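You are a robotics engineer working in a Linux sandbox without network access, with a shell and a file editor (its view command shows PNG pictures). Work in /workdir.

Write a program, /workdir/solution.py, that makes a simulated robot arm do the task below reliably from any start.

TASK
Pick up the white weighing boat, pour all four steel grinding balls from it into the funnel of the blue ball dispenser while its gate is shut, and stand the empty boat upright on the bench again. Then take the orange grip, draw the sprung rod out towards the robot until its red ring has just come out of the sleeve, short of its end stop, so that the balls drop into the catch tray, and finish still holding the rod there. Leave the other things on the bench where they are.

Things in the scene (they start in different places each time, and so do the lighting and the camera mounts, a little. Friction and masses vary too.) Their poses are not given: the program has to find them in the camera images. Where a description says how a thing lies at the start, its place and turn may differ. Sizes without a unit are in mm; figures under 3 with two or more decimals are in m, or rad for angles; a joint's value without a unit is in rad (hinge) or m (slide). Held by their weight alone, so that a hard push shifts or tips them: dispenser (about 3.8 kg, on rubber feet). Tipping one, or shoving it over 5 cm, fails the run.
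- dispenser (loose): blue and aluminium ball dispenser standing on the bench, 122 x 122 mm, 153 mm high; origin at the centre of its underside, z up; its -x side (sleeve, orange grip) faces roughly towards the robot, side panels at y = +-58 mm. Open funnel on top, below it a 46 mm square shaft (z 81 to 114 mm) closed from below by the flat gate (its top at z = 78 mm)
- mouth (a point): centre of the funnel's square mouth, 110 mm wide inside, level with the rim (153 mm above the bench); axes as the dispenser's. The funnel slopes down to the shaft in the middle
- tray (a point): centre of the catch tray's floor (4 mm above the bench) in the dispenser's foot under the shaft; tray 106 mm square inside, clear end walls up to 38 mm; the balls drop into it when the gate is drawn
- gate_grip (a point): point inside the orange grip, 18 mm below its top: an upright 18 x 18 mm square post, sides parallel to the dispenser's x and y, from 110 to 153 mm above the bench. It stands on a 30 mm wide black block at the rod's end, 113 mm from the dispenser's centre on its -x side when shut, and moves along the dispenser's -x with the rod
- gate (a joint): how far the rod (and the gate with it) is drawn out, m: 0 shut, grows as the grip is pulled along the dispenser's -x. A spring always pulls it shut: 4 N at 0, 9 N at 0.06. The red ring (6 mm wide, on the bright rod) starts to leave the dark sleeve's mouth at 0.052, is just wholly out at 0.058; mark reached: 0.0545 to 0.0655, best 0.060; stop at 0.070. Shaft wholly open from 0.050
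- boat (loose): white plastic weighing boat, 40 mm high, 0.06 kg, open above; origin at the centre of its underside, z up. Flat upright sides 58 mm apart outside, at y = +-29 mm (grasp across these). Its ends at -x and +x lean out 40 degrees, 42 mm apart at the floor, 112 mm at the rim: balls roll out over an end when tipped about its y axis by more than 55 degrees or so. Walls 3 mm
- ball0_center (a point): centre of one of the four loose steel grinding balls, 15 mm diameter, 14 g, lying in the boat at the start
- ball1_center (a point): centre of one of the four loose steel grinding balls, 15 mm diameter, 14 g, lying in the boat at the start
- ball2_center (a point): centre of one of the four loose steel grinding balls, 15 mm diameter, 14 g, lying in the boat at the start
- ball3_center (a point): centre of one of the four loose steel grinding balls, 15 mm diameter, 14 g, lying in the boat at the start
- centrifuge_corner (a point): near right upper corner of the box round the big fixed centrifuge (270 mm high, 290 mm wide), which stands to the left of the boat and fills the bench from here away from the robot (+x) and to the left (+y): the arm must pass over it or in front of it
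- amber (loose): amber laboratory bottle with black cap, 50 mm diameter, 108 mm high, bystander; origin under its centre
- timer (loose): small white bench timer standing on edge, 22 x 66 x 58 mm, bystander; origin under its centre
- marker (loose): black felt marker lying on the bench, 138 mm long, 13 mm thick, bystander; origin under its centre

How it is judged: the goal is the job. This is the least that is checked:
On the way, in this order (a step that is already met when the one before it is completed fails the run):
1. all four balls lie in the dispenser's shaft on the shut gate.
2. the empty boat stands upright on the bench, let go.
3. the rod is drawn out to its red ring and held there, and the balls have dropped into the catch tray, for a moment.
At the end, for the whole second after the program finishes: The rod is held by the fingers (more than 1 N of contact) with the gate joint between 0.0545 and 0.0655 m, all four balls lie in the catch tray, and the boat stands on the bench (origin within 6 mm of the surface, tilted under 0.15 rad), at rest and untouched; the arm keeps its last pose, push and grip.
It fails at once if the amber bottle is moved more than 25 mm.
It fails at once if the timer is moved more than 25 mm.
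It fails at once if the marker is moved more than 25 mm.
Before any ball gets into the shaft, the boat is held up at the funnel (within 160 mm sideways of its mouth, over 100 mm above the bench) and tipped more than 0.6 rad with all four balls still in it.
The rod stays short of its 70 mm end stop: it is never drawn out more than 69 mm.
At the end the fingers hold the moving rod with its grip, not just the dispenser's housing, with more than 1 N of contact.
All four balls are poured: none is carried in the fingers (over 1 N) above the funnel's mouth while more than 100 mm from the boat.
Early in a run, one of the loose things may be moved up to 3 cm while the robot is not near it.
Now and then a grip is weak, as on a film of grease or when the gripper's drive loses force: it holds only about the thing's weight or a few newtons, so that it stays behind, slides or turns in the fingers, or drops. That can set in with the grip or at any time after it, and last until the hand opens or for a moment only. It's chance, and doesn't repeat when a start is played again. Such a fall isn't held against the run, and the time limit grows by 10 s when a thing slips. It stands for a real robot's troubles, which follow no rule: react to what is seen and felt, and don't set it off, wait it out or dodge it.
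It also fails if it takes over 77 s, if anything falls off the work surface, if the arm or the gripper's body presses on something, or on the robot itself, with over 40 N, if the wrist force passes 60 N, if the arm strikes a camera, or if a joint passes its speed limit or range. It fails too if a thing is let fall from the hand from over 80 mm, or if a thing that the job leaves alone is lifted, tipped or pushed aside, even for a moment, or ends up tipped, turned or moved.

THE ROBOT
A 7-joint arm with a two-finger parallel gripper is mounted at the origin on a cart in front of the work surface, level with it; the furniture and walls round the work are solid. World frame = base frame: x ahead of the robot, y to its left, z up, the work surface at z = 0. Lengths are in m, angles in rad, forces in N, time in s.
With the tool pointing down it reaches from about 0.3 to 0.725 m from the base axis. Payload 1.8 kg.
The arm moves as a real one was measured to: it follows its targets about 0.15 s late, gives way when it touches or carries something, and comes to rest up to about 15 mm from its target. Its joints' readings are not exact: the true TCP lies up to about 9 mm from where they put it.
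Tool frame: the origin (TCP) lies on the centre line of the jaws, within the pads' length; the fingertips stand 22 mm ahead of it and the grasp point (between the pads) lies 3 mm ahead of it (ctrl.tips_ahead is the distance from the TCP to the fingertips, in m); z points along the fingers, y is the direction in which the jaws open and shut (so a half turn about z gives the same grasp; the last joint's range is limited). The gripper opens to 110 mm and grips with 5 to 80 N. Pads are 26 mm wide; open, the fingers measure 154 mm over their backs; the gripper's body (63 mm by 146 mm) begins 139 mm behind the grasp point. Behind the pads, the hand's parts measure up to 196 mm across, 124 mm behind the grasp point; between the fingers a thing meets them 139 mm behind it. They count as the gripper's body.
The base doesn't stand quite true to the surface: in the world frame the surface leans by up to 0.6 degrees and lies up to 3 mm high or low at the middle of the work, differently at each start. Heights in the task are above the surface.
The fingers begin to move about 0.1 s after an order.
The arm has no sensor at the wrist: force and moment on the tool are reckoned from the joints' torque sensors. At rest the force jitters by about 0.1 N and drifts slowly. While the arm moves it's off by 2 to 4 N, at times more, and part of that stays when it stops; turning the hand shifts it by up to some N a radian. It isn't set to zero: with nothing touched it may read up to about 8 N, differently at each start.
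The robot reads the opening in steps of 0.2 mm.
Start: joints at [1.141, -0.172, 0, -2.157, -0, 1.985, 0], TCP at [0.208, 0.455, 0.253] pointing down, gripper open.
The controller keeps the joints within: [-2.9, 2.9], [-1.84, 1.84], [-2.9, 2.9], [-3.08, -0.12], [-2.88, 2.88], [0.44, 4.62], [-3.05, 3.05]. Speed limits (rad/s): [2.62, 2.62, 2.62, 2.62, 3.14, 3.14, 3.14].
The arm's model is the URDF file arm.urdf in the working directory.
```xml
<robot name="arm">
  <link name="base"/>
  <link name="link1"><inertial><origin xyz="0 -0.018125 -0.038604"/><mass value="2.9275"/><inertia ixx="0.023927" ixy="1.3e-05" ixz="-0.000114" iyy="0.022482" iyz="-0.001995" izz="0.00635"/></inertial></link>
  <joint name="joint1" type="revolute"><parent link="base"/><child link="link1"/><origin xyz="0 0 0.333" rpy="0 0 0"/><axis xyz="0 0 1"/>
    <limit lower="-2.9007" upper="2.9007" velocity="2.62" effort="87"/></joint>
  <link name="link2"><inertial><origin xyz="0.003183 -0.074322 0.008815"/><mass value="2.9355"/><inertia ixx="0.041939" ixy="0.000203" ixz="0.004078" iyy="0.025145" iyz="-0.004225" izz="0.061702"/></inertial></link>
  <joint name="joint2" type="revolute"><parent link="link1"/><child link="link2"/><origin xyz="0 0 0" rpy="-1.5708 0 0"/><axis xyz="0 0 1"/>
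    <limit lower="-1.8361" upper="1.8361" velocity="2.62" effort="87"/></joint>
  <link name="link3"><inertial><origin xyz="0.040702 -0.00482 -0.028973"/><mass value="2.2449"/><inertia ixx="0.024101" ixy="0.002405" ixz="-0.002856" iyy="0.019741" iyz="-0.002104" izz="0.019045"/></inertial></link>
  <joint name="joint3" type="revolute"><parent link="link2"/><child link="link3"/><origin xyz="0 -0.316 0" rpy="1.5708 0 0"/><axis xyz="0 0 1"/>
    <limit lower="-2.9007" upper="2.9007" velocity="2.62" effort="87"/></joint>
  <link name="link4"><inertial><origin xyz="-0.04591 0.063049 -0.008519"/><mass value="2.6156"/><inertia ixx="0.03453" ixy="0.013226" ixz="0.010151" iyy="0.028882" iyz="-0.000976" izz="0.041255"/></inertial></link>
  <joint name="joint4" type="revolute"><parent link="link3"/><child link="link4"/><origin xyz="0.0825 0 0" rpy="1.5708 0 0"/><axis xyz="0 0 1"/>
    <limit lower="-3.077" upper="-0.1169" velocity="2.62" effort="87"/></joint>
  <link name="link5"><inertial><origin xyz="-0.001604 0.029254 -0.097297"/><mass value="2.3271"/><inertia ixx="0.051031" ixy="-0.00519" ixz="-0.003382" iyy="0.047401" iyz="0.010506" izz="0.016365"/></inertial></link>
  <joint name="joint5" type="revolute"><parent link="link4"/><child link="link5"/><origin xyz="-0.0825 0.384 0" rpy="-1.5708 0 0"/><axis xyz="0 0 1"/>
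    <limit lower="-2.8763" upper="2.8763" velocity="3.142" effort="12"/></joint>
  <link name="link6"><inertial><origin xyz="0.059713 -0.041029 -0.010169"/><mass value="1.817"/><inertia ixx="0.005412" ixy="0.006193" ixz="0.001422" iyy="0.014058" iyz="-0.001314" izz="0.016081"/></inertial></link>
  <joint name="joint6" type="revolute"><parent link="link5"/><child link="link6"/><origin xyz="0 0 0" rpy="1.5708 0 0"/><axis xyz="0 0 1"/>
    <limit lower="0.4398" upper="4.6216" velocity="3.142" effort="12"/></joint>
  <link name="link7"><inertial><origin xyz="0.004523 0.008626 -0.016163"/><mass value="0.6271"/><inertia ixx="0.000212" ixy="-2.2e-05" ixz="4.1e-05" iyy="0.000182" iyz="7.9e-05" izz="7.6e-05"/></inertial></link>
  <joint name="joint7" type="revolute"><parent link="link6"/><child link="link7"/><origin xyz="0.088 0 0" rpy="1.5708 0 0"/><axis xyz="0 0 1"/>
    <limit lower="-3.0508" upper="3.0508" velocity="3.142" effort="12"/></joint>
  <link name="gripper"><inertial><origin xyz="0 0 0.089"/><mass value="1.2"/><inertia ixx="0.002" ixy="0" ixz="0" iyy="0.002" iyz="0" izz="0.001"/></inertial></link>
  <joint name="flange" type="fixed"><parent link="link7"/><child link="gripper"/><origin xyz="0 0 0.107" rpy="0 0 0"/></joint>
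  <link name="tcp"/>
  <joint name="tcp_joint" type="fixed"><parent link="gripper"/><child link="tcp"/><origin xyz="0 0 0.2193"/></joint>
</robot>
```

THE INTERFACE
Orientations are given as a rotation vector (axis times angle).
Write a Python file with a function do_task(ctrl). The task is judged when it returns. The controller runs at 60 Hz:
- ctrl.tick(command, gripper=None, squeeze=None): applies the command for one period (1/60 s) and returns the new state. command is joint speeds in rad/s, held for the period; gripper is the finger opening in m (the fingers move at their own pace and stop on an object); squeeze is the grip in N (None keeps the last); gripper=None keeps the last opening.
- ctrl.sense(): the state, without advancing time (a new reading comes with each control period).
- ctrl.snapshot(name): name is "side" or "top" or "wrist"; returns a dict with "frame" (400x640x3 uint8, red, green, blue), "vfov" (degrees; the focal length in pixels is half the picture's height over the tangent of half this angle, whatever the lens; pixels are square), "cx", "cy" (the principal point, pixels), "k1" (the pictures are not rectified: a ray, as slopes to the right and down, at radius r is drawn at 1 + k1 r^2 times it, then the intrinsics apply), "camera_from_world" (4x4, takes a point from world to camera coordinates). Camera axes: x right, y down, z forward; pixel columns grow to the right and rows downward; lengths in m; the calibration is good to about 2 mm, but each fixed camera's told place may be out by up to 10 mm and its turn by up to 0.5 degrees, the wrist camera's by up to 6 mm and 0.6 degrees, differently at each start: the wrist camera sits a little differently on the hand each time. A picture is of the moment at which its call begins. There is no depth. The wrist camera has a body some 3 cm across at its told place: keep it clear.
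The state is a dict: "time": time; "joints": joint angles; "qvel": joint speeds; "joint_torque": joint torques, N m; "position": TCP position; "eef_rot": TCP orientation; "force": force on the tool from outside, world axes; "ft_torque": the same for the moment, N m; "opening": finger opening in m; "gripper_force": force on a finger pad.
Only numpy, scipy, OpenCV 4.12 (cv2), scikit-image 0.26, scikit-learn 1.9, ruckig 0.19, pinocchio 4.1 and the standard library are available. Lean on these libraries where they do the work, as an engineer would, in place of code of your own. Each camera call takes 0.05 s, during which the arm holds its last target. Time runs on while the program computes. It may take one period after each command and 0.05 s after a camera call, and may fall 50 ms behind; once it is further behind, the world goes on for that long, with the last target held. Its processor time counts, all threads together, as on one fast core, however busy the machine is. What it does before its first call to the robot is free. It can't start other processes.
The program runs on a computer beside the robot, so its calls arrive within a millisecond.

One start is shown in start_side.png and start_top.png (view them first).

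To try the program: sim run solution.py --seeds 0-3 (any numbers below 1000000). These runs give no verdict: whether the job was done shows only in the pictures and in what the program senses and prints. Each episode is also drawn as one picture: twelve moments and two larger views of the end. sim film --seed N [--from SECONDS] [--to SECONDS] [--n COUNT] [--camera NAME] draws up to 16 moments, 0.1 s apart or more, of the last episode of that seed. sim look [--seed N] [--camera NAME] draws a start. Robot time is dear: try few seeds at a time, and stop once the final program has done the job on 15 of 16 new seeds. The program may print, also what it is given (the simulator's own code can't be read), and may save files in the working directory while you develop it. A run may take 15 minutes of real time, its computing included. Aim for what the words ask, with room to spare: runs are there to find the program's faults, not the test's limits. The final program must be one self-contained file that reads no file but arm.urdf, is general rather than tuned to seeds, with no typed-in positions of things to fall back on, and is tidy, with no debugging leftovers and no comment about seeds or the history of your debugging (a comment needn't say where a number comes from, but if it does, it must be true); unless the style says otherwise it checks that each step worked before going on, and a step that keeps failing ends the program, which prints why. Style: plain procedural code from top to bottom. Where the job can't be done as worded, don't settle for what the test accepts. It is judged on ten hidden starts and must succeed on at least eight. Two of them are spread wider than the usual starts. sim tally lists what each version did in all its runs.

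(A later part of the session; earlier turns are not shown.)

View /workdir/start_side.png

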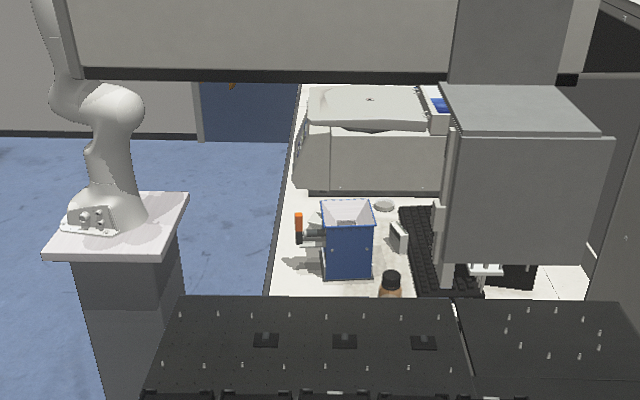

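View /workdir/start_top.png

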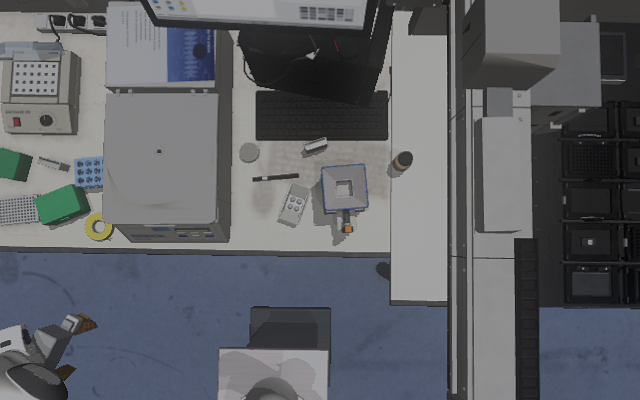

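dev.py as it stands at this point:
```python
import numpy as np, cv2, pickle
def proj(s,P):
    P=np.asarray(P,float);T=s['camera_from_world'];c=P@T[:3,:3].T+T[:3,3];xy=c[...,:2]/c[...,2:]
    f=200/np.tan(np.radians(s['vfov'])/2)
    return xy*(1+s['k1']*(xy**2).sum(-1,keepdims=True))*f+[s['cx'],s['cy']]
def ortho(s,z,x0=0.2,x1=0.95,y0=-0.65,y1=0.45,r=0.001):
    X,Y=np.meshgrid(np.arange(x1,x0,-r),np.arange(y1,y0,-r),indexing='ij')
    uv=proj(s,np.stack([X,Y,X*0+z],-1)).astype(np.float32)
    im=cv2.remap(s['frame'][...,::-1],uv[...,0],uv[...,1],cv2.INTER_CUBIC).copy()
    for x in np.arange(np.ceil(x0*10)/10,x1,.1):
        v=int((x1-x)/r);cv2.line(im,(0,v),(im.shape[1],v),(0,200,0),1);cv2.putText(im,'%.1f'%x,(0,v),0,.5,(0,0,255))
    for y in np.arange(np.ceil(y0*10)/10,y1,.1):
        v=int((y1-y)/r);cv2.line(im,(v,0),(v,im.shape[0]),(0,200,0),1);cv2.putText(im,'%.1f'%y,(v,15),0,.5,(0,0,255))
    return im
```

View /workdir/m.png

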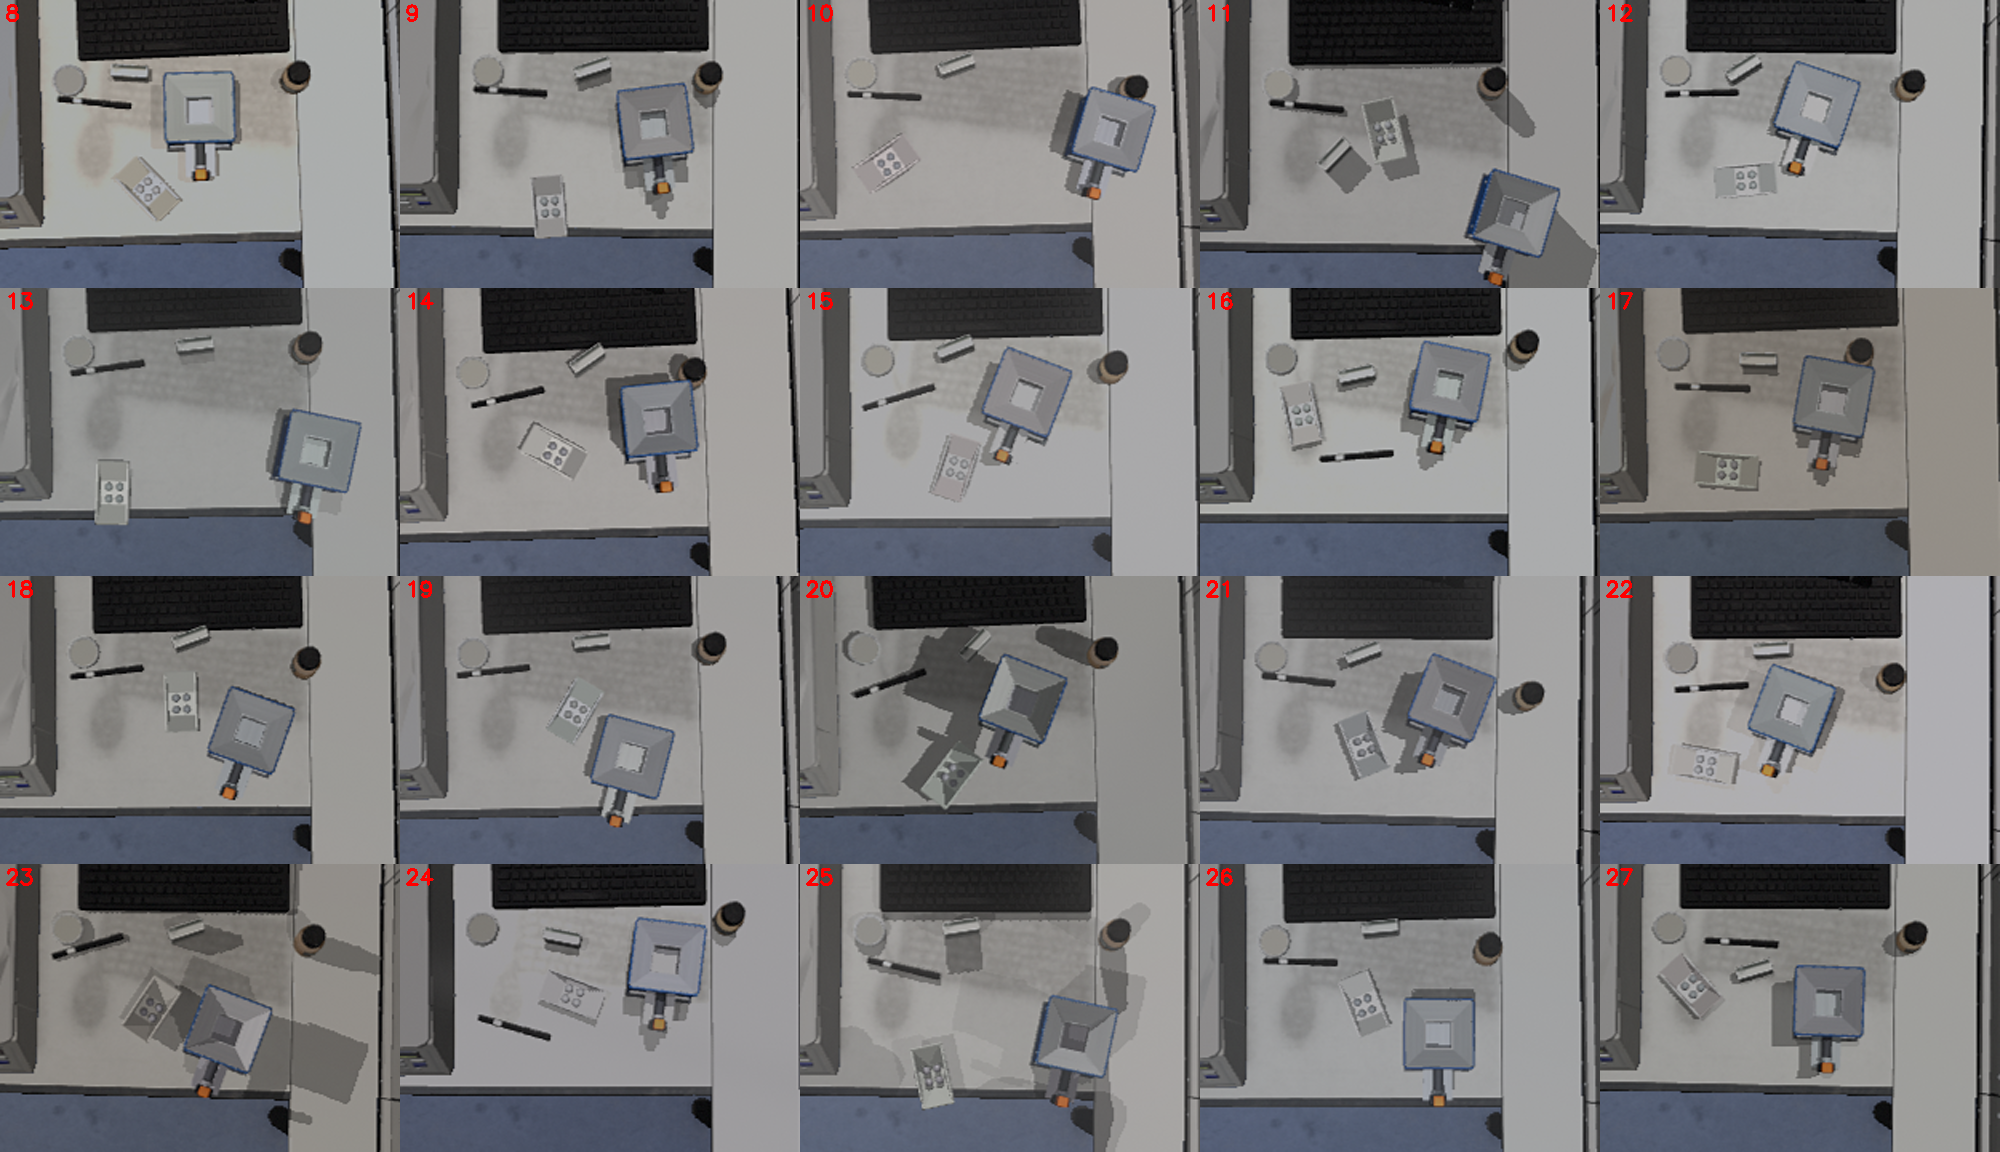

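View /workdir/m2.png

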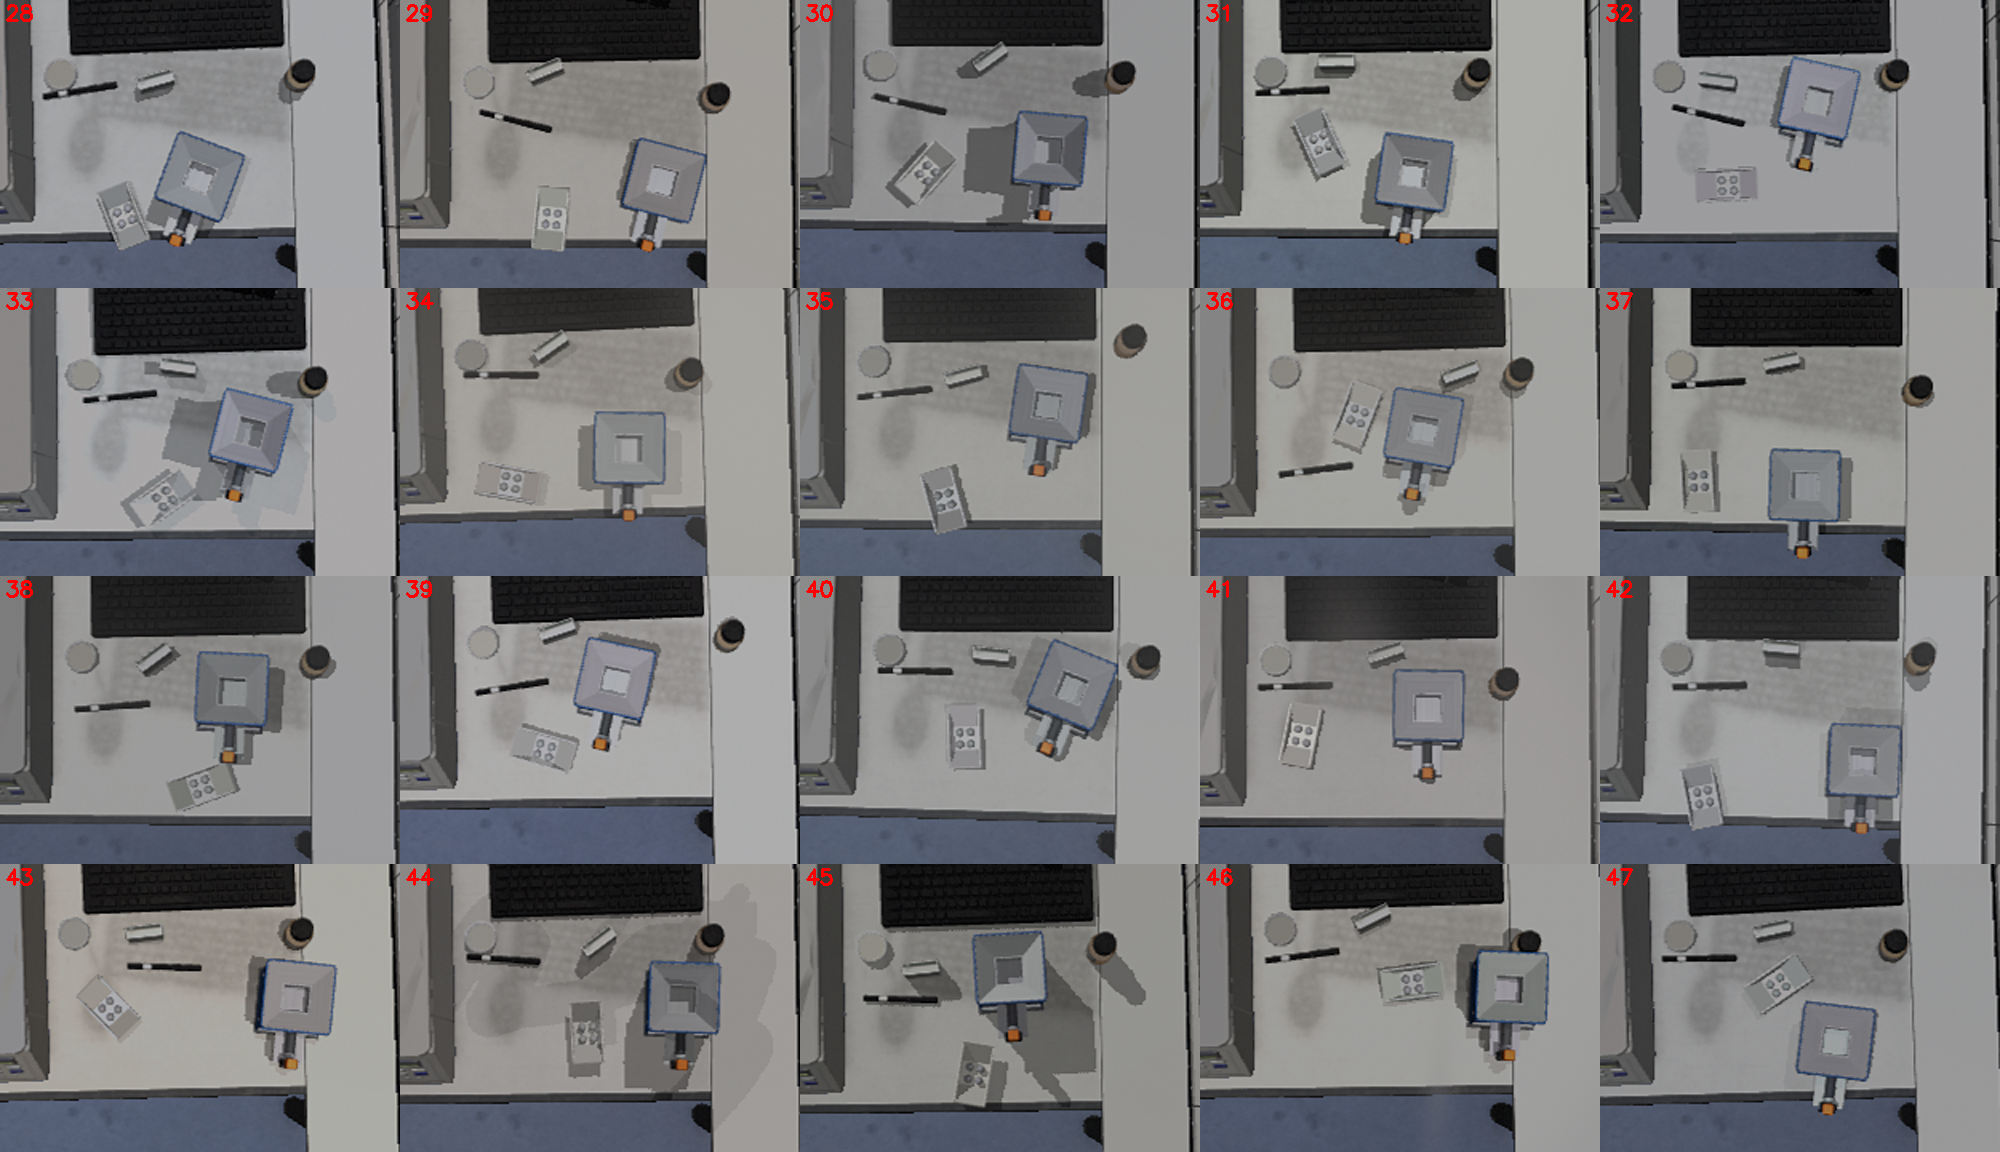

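```bash
cd /workdir; cat > probe1.py <<'E'
import numpy as np, pickle, pinocchio as pin, time
from scipy.spatial.transform import Rotation as Rot
M=pin.buildModelFromUrdf('arm.urdf');D=M.createData();F=M.getFrameId('tcp')
def fk(q):
    pin.framesForwardKinematics(M,D,q);return D.oMf[F].translation.copy(),D.oMf[F].rotation.copy()
def ik(p,R,q):
    q=q.copy()
    for i in range(60):
        a,b=fk(q);e=np.r_[p-a,pin.log3(R@b.T)]
        J=pin.computeFrameJacobian(M,D,q,F,pin.LOCAL_WORLD_ALIGNED)
        Ji=J.T@np.linalg.inv(J@J.T+1e-4*np.eye(6));n=np.zeros(7);n[2]=-q[2]*.3
        d=Ji@e+(np.eye(7)-Ji@J)@n;q+=d*min(1,.3/abs(d).max())
    return q
def down(yaw,pitch): return (Rot.from_euler('z',yaw)*Rot.from_euler('y',-pitch)*Rot.from_euler('x',np.pi)).as_matrix()
def do_task(ctrl):
    s=ctrl.sense();qc=s['joints'].copy();log=[];pics=[]
    def go(q1,T,hold,g=None):
        nonlocal qc
        q0=qc.copy();n=int(T*60)
        for i in range(n+int(hold*60)):
            u=min(1,(i+1)/n);q=q0+(q1-q0)*u**3*(10-15*u+6*u*u)
            s=ctrl.tick((q-qc)*60,gripper=g);qc=q;log.append((qc.copy(),s))
    def snap(*ns):
        for n in ns: pics.append((n,ctrl.sense(),ctrl.snapshot(n)))
    snap('top','side','wrist')
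    go(ik(np.array([.42,-.08,.33]),down(0,.25),qc),1.8,.7);snap('wrist')
    go(ik(np.array([.52,-.06,.22]),down(0,.15),qc),1.0,.7,g=.08);snap('wrist','side','top')
    go(qc,.1,.6,g=.058);snap('wrist')
    go(qc,.1,.9,g=.0);snap('wrist')
    pickle.dump((log,pics),open('data/p1_%d.pkl'%(time.time()*10%1e6),'wb'))
E
sim run probe1.py --seeds 20; sim run probe1.py --seeds 24;  ls data pics | tail -n 70 | grep -v look
```

```text
seed 20: ran (7.65 s)
  peaks (forces smoothed over 0.04 s; joint_speed as a share of its limit): {'wrist_N': 2.68, 'joint_speed': 0.53}
seed 20 drawn, picture: /workdir/pics/film_2_20.png
1 run
seed 24: ran (7.65 s)
  peaks (forces smoothed over 0.04 s; joint_speed as a share of its limit): {'wrist_N': 2.66, 'joint_speed': 0.53}
seed 24 drawn, picture: /workdir/pics/film_3_24.png
1 run
data:
p0.pkl
p1_177391.pkl
p1_177531.pkl

pics:
film_2_20.png
film_3_24.png
```

```bash
cd /workdir; python -c "
from dev import *
from probe1 import *
np.set_printoptions(precision=4,suppress=True,linewidth=200)
import glob
rows=[]
for f in sorted(glob.glob('data/p1_*')):
    log,pics=pickle.load(open(f,'rb'))
    for i in range(0,len(log),12):
        qc,s=log[i];print('%.2f'%s['time'],(s['joints']-qc)*1000,(s['position']-fk(qc)[0])*1000,np.round(s['force'],1),round(s['opening'],4), round(s['gripper_force'],1))
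    w=[p for p in pics if p[0]=='wrist']
    for n,s,c in w:
        p,R=fk(s['joints']);T=np.eye(4);T[:3,:3]=R;T[:3,3]=p
        X=np.linalg.inv(c['camera_from_world']@T);print(X[:3,3],Rot.from_matrix(X[:3,:3]).as_euler('xyz',degrees=True),p-s['position'],c['vfov'],c['k1'])
    rows.append(np.hstack([w[i][2]['frame'] for i in (1,2)]));rows.append(np.hstack([w[i][2]['frame'] for i in (3,4)]))
cv2.imwrite('m.png',np.vstack(rows)[...,::-1])
"
```

View /workdir/m.png

View /workdir/pics/film_3_24.png

```text
0.17 [ 0.012   0.0048  0.001   0.0041 -0.0012  0.0004  0.0043] [-0.001   0.002  -0.0004] [ 3.1 -1.2 -0.1] 0.1104 0.0
0.37 [19.4575  7.0871  0.0732  4.4182 -0.8329 -0.8724  3.5046] [-8.2078  4.8979 -1.5217] [ 2.6 -1.  -0.1] 0.1104 0.0
0.57 [87.958  41.2534 -2.1669 25.9754 -4.9054 -5.1199 20.6042] [-33.5179  24.7898  -8.574 ] [-0.4  0.2 -0.3] 0.1104 0.0
0.77 [164.0186  89.3362 -16.887   63.8247 -12.9193 -13.4853  31.4459] [-45.7481  53.9593 -14.2743] [ 0.5  2.  -0. ] 0.1104 0.0
0.97 [218.1612 119.1045 -36.4919  91.4337 -23.8797 -24.9254  24.9878] [-35.3736  76.6977 -14.4391] [4.8 1.3 1.4] 0.1104 0.0
1.17 [236.8579 127.5685 -50.5616 102.2157 -35.8023 -37.3701  17.4987] [-12.3274  80.879  -11.6599] [ 6.4 -0.2  0.9] 0.1104 0.0
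1.37 [213.7667 114.5535 -54.6176  95.8977 -44.6669 -48.4271  12.5185] [ 5.7391 64.3213 -7.8375] [ 7.6 -2.1  1.7] 0.1104 0.0
1.57 [158.95    83.5206 -53.9228  75.0029 -41.8307 -53.3465   8.089 ] [ 8.6714 38.4978 -4.3139] [ 7.  -3.2  1. ] 0.1104 0.0
1.77 [ 87.7129  46.9919 -44.9086  46.7063 -34.6572 -44.9612   6.8214] [ 2.5673 13.213  -1.9687] [ 6.2 -3.2  1.4] 0.1104 0.0
1.97 [ 31.2942  22.3381 -25.9012  25.3955 -27.163  -34.4688   8.4695] [-3.1666 -1.3789 -1.271 ] [ 7.  -2.1  0.4] 0.1104 0.0
2.17 [ 20.9773  19.6145 -14.9828  19.9293 -23.2637 -28.1064   8.471 ] [-2.8475 -1.1534 -2.0735] [ 6.9 -1.4  0.9] 0.1104 0.0
2.37 [ 20.6739  19.6156 -13.8857  19.542  -23.0326 -27.0127   8.4776] [-2.5862 -0.9111 -2.115 ] [ 6.4 -2.1  1.3] 0.1104 0.0
2.57 [ 20.2656  19.6166 -13.8835  19.5401 -23.032  -26.9496   8.471 ] [-2.6014 -1.0851 -2.1067] [ 6.2 -1.7  1.3] 0.1104 0.0
2.82 [ 19.0242  13.5242 -13.9555  17.6292 -22.5896 -29.879    7.0868] [-4.0598 -1.1688 -1.034 ] [ 6.3 -1.7  1.2] 0.109 0.0
3.02 [  2.7934 -64.5333 -13.5097 -10.7158 -16.7774 -59.1285 -10.9746] [-21.2334  -2.652   12.8316] [ 6.2 -2.4  1.9] 0.0808 0.0
3.22 [ -28.0591 -164.3414   -2.8438  -61.8014   -5.1425  -74.8811  -40.9921] [-39.9738  -7.2428  31.0881] [ 6.3 -2.8  3.4] 0.0801 0.0
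3.42 [ -32.5479 -154.3733    5.2694  -76.5836    5.877   -49.2687  -44.6114] [-35.0763  -6.9871  29.1984] [ 7.9 -3.4  1.7] 0.0801 0.0
3.62 [-16.3186 -51.146    6.5316 -37.3978  10.4815 -12.7155 -30.5773] [-14.8412  -1.2793   5.708 ] [ 8.5 -1.5  0.3] 0.0801 0.0
3.82 [ -8.756   10.0697   6.502   -3.6641  10.6475  -1.1964 -22.0942] [-3.0135  1.0655 -7.216 ] [ 6.7 -3.7  1.4] 0.0801 0.0
4.02 [ -8.7561  10.13     6.5034   4.0982  10.6476  -1.1949 -21.1995] [ 0.4013  0.638  -3.3545] [ 6.4 -2.5  0.6] 0.0801 0.0
4.22 [ -8.7535  10.1292   6.5024   4.1712  10.6486  -1.1923 -21.0923] [ 0.4344  0.6349 -3.317 ] [ 6.9 -2.9  0.3] 0.0801 0.0
4.57 [ -8.753   10.1295   6.5041   4.169   10.6477  -1.1944 -21.0667] [ 0.4328  0.6361 -3.3186] [ 6.9 -2.6  0.6] 0.0801 0.0
4.77 [ -8.7538  10.1311   6.5072   4.1699  10.6518  -1.196  -21.0685] [ 0.4328  0.638  -3.3192] [ 6.9 -2.8  0.5] 0.0612 0.0
4.97 [ -8.7567  10.1302   6.5046   4.1693  10.6492  -1.192  -21.0642] [ 0.4335  0.6346 -3.3185] [ 7.1 -2.7  0.7] 0.0581 0.0
5.17 [ -8.7575  10.129    6.5034   4.1727  10.6508  -1.1967 -21.0639] [ 0.4336  0.6338 -3.3168] [ 7.  -2.7  0.6] 0.0581 0.0
5.42 [ -8.7592  10.1294   6.504    4.1706  10.648   -1.1937 -21.0612] [ 0.4334  0.6327 -3.3177] [ 6.9 -2.8  0.7] 0.0564 0.0
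5.62 [ -8.7573  10.1331   6.5034   4.1684  10.6502  -1.1959 -21.059 ] [ 0.4315  0.6341 -3.3209] [ 6.9 -2.8  0.8] 0.0033 0.0
5.82 [ -8.7579  10.1257   6.5029   4.1711  10.6475  -1.1947 -21.0577] [ 0.4337  0.6327 -3.3156] [ 6.9 -2.7  0.7] 0.0005 0.0
6.02 [ -8.7519  10.1302   6.506    4.1706  10.6486  -1.1939 -21.0576] [ 0.4338  0.6376 -3.318 ] [ 6.9 -2.9  0.6] 0.0005 0.0
6.22 [ -8.7551  10.1303   6.5044   4.1722  10.6508  -1.195  -21.0583] [ 0.434   0.6356 -3.3174] [ 7.  -2.8  0.6] 0.0005 0.0
[ 0.0844 -0.0027 -0.1991] [-14.7576   0.0628  90.0736] [-0.  0.  0.] 59.52663400104153 0.010907515907710769
[ 0.0844 -0.0027 -0.1991] [-14.7579   0.0629  90.0735] [0. 0. 0.] 59.52663400104153 0.010907515907710769
[ 0.0844 -0.0027 -0.1991] [-14.7579   0.0629  90.0737] [0. 0. 0.] 59.52663400104153 0.010907515907710769
[ 0.0844 -0.0027 -0.1991] [-14.7578   0.0628  90.0738] [0. 0. 0.] 59.52663400104153 0.010907515907710769
[ 0.0844 -0.0027 -0.1991] [-14.7576   0.063   90.0736] [0. 0. 0.] 59.52663400104153 0.010907515907710769
0.17 [ 0.009   0.0024  0.0012  0.0047 -0.0009  0.0006 -0.0007] [0.0005 0.0019 0.0011] [ 0.8 -0.8  1.5] 0.1104 0.0
0.37 [19.4577  7.0825  0.0773  4.4194 -0.8363 -0.8671  3.503 ] [-8.2077  4.9007 -1.5184] [ 0.5 -0.6  1.5] 0.1104 0.0
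0.57 [87.959  41.2564 -2.1625 25.9743 -4.906  -5.1123 20.5955] [-33.5189  24.7924  -8.5752] [-2.8  1.1  1.2] 0.1104 0.0
0.77 [164.0176  89.3809 -16.8838  63.8515 -12.9173 -13.4841  31.4429] [-45.7445  53.9663 -14.2834] [-2.4  2.8  0.9] 0.1104 0.0
0.97 [218.1559 119.1636 -36.4851  91.4731 -23.8833 -24.9297  24.9855] [-35.3652  76.7039 -14.4488] [-0.6  1.2 -0.3] 0.1104 0.0
1.17 [236.8512 127.6093 -50.5573 102.2486 -35.8027 -37.3734  17.4937] [-12.3182  80.8815 -11.6628] [ 1.9  0.1 -0.1] 0.1104 0.0
1.37 [213.762  114.5826 -54.6144  95.9162 -44.67   -48.4351  12.5081] [ 5.7426 64.32   -7.8421] [ 0.8 -0.8  1.6] 0.1104 0.0
1.57 [158.9413  83.5334 -53.9186  75.013  -41.832  -53.3451   8.0796] [ 8.6749 38.4949 -4.3139] [ 0.7 -0.5  2.4] 0.1104 0.0
1.77 [ 87.7094  46.9931 -44.9048  46.7063 -34.6626 -44.9537   6.8153] [ 2.5693 13.2111 -1.9682] [0.4 0.5 1.5] 0.1104 0.0
1.97 [ 31.2897  22.3355 -25.893   25.3895 -27.1612 -34.4586   8.4663] [-3.1651 -1.378  -1.2716] [-0.7  0.5  1.8] 0.1104 0.0
2.17 [ 20.9781  19.6101 -14.9842  19.9276 -23.2628 -28.0954   8.4639] [-2.8448 -1.154  -2.0709] [-0.6  1.2  1. ] 0.1104 0.0
2.37 [ 20.6703  19.6124 -13.8869  19.539  -23.0347 -27.0007   8.4647] [-2.5841 -0.9142 -2.1135] [-0.8  1.1  1.7] 0.1104 0.0
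2.57 [ 20.268   19.6114 -13.8856  19.5375 -23.0367 -26.942    8.4647] [-2.6001 -1.0864 -2.1048] [-0.7  1.4  1.7] 0.1104 0.0
2.82 [ 19.0211  13.5206 -13.9567  17.6326 -22.5913 -29.8683   7.0798] [-4.0561 -1.172  -1.029 ] [-0.8  1.5  1.8] 0.109 0.0
3.02 [  2.7932 -64.531  -13.5061 -10.7162 -16.7751 -59.119  -10.9826] [-21.2304  -2.651   12.8319] [-1.3  1.5  1.9] 0.0808 0.0
3.22 [ -28.0567 -164.3224   -2.8446  -61.7949   -5.1408  -74.866   -40.9992] [-39.9674  -7.2431  31.0857] [-1.9  0.4  1.9] 0.0801 0.0
3.42 [ -32.5391 -154.3492    5.2665  -76.5693    5.8742  -49.26    -44.6142] [-35.0695  -6.9859  29.1957] [-0.9  0.2  1.7] 0.0801 0.0
3.62 [-16.3129 -51.1298   6.5263 -37.3861  10.4785 -12.7059 -30.5807] [-14.835   -1.2804   5.7071] [1.3 0.7 0.1] 0.0801 0.0
3.82 [ -8.7476  10.0828   6.5028  -3.6588  10.6489  -1.1815 -22.0964] [-3.0076  1.0698 -7.2182] [0.6 1.1 0.3] 0.0801 0.0
4.02 [ -8.7494  10.1446   6.5004   4.1115  10.6512  -1.1865 -21.2085] [ 0.4084  0.6398 -3.3543] [1.1 1.5 0.5] 0.0801 0.0
4.22 [ -8.746   10.1428   6.5004   4.1805  10.6474  -1.1866 -21.0982] [ 0.4389  0.637  -3.3187] [0.2 0.5 0.1] 0.0801 0.0
4.57 [ -8.7489  10.1437   6.4981   4.1786  10.6482  -1.1875 -21.074 ] [ 0.4375  0.6347 -3.3202] [0.  0.5 0.5] 0.0801 0.0
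4.77 [ -8.7516  10.1408   6.4969   4.18    10.6504  -1.1881 -21.0699] [ 0.438   0.6331 -3.3181] [-0.1  0.5  0.5] 0.0612 0.0
4.97 [ -8.7523  10.1433   6.503    4.1795  10.6501  -1.1859 -21.0668] [ 0.4385  0.6356 -3.3194] [0.  0.6 0.8] 0.0581 0.0
5.17 [ -8.7498  10.1429   6.498    4.1786  10.6492  -1.1843 -21.0669] [ 0.4385  0.6342 -3.3194] [-0.1  0.8  0.8] 0.0581 0.0
5.42 [ -8.7434  10.1462   6.4965   4.1805  10.6483  -1.187  -21.0677] [ 0.4384  0.6367 -3.3206] [0.1 0.9 0.7] 0.0564 0.0
5.62 [ -8.75    10.1439   6.498    4.177   10.6511  -1.1837 -21.0649] [ 0.4379  0.6345 -3.3207] [0.1 0.7 0.7] 0.0033 0.0
5.82 [ -8.7496  10.1466   6.499    4.182   10.6523  -1.1829 -21.0658] [ 0.4401  0.6352 -3.3194] [0.1 0.8 0.6] 0.0005 0.0
6.02 [ -8.7513  10.1425   6.5015   4.1782  10.6495  -1.1869 -21.0667] [ 0.4377  0.6353 -3.3198] [0.1 0.7 0.7] 0.0005 0.0
6.22 [ -8.749   10.1425   6.5007   4.1793  10.6461  -1.1847 -21.0658] [ 0.4388  0.6353 -3.3189] [0.1 0.6 0.7] 0.0005 0.0
[ 0.0844 -0.0027 -0.1991] [-14.7578   0.0629  90.0734] [-0.  0.  0.] 59.52663400104153 0.010907515907710769
[ 0.0844 -0.0027 -0.1991] [-14.7579   0.0627  90.0739] [0. 0. 0.] 59.52663400104153 0.010907515907710769
[ 0.0844 -0.0027 -0.1991] [-14.7581   0.0628  90.0736] [0. 0. 0.] 59.52663400104153 0.010907515907710769
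[ 0.0844 -0.0027 -0.1991] [-14.758    0.0629  90.0738] [0. 0. 0.] 59.52663400104153 0.010907515907710769
[ 0.0844 -0.0027 -0.1991] [-14.7578   0.0629  90.0739] [0. 0. 0.] 59.52663400104153 0.010907515907710769
```

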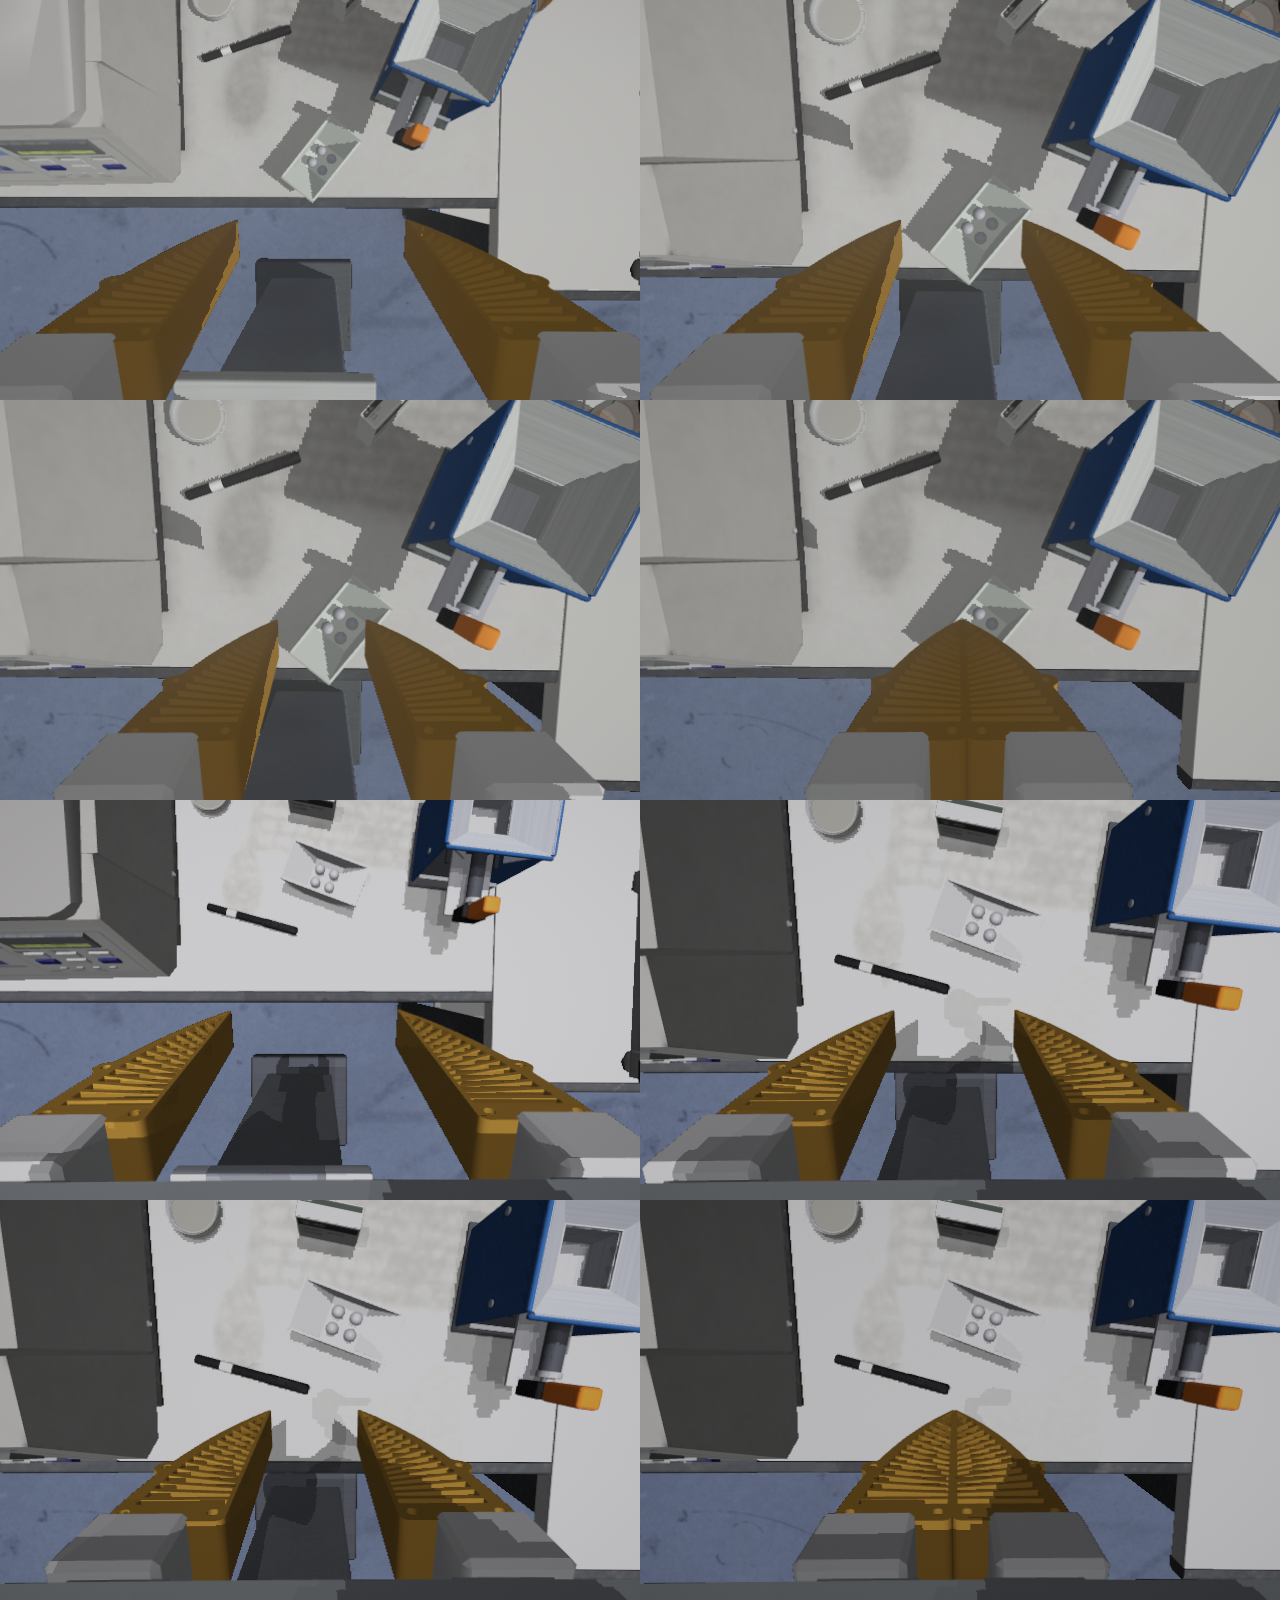

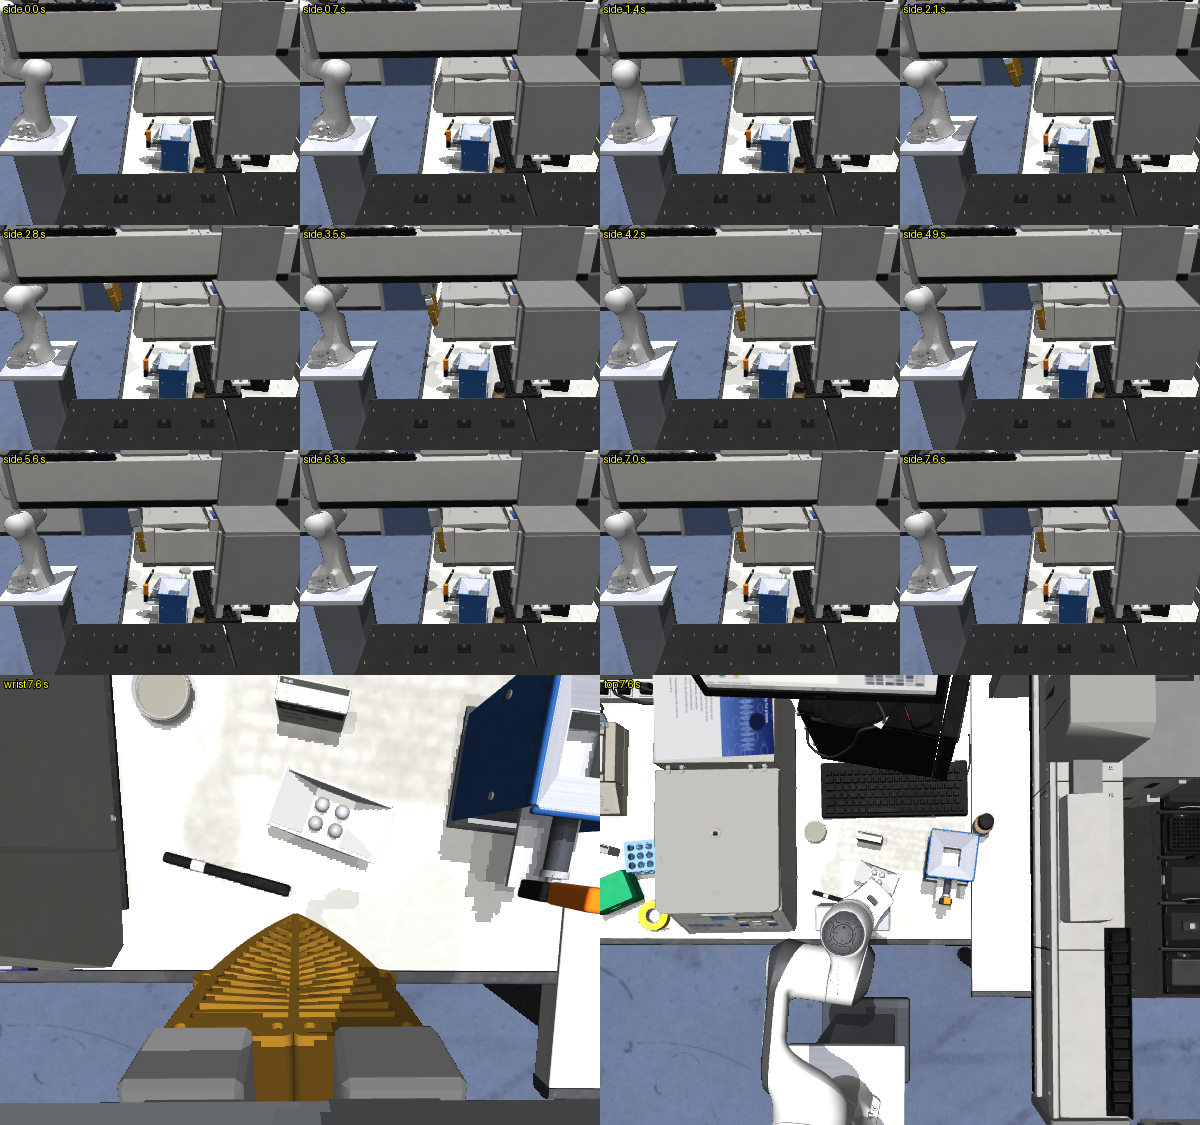

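```bash
cd /workdir; python -c "
from dev import *
import glob
fs=sorted(glob.glob('data/p1_*'))
P=[[p[2]['frame'][...,::-1] for p in pickle.load(open(f,'rb'))[1] if p[0]=='wrist'] for f in fs]
z=lambda im,x,y,w,h:cv2.resize(im[y:y+h,x:x+w],(800,600),interpolation=cv2.INTER_CUBIC)
cv2.imwrite('m.png',np.vstack([np.hstack([z(P[0][2],245,170,160,120),z(P[1][2],265,65,160,120)]),np.hstack([z(P[0][2],373,30,266,230),z(P[1][2],373,20,266,200)]),np.hstack([z(P[0][0],210,170,220,165),z(P[1][0],210,170,220,165)])]))
"
```

View /workdir/m.png

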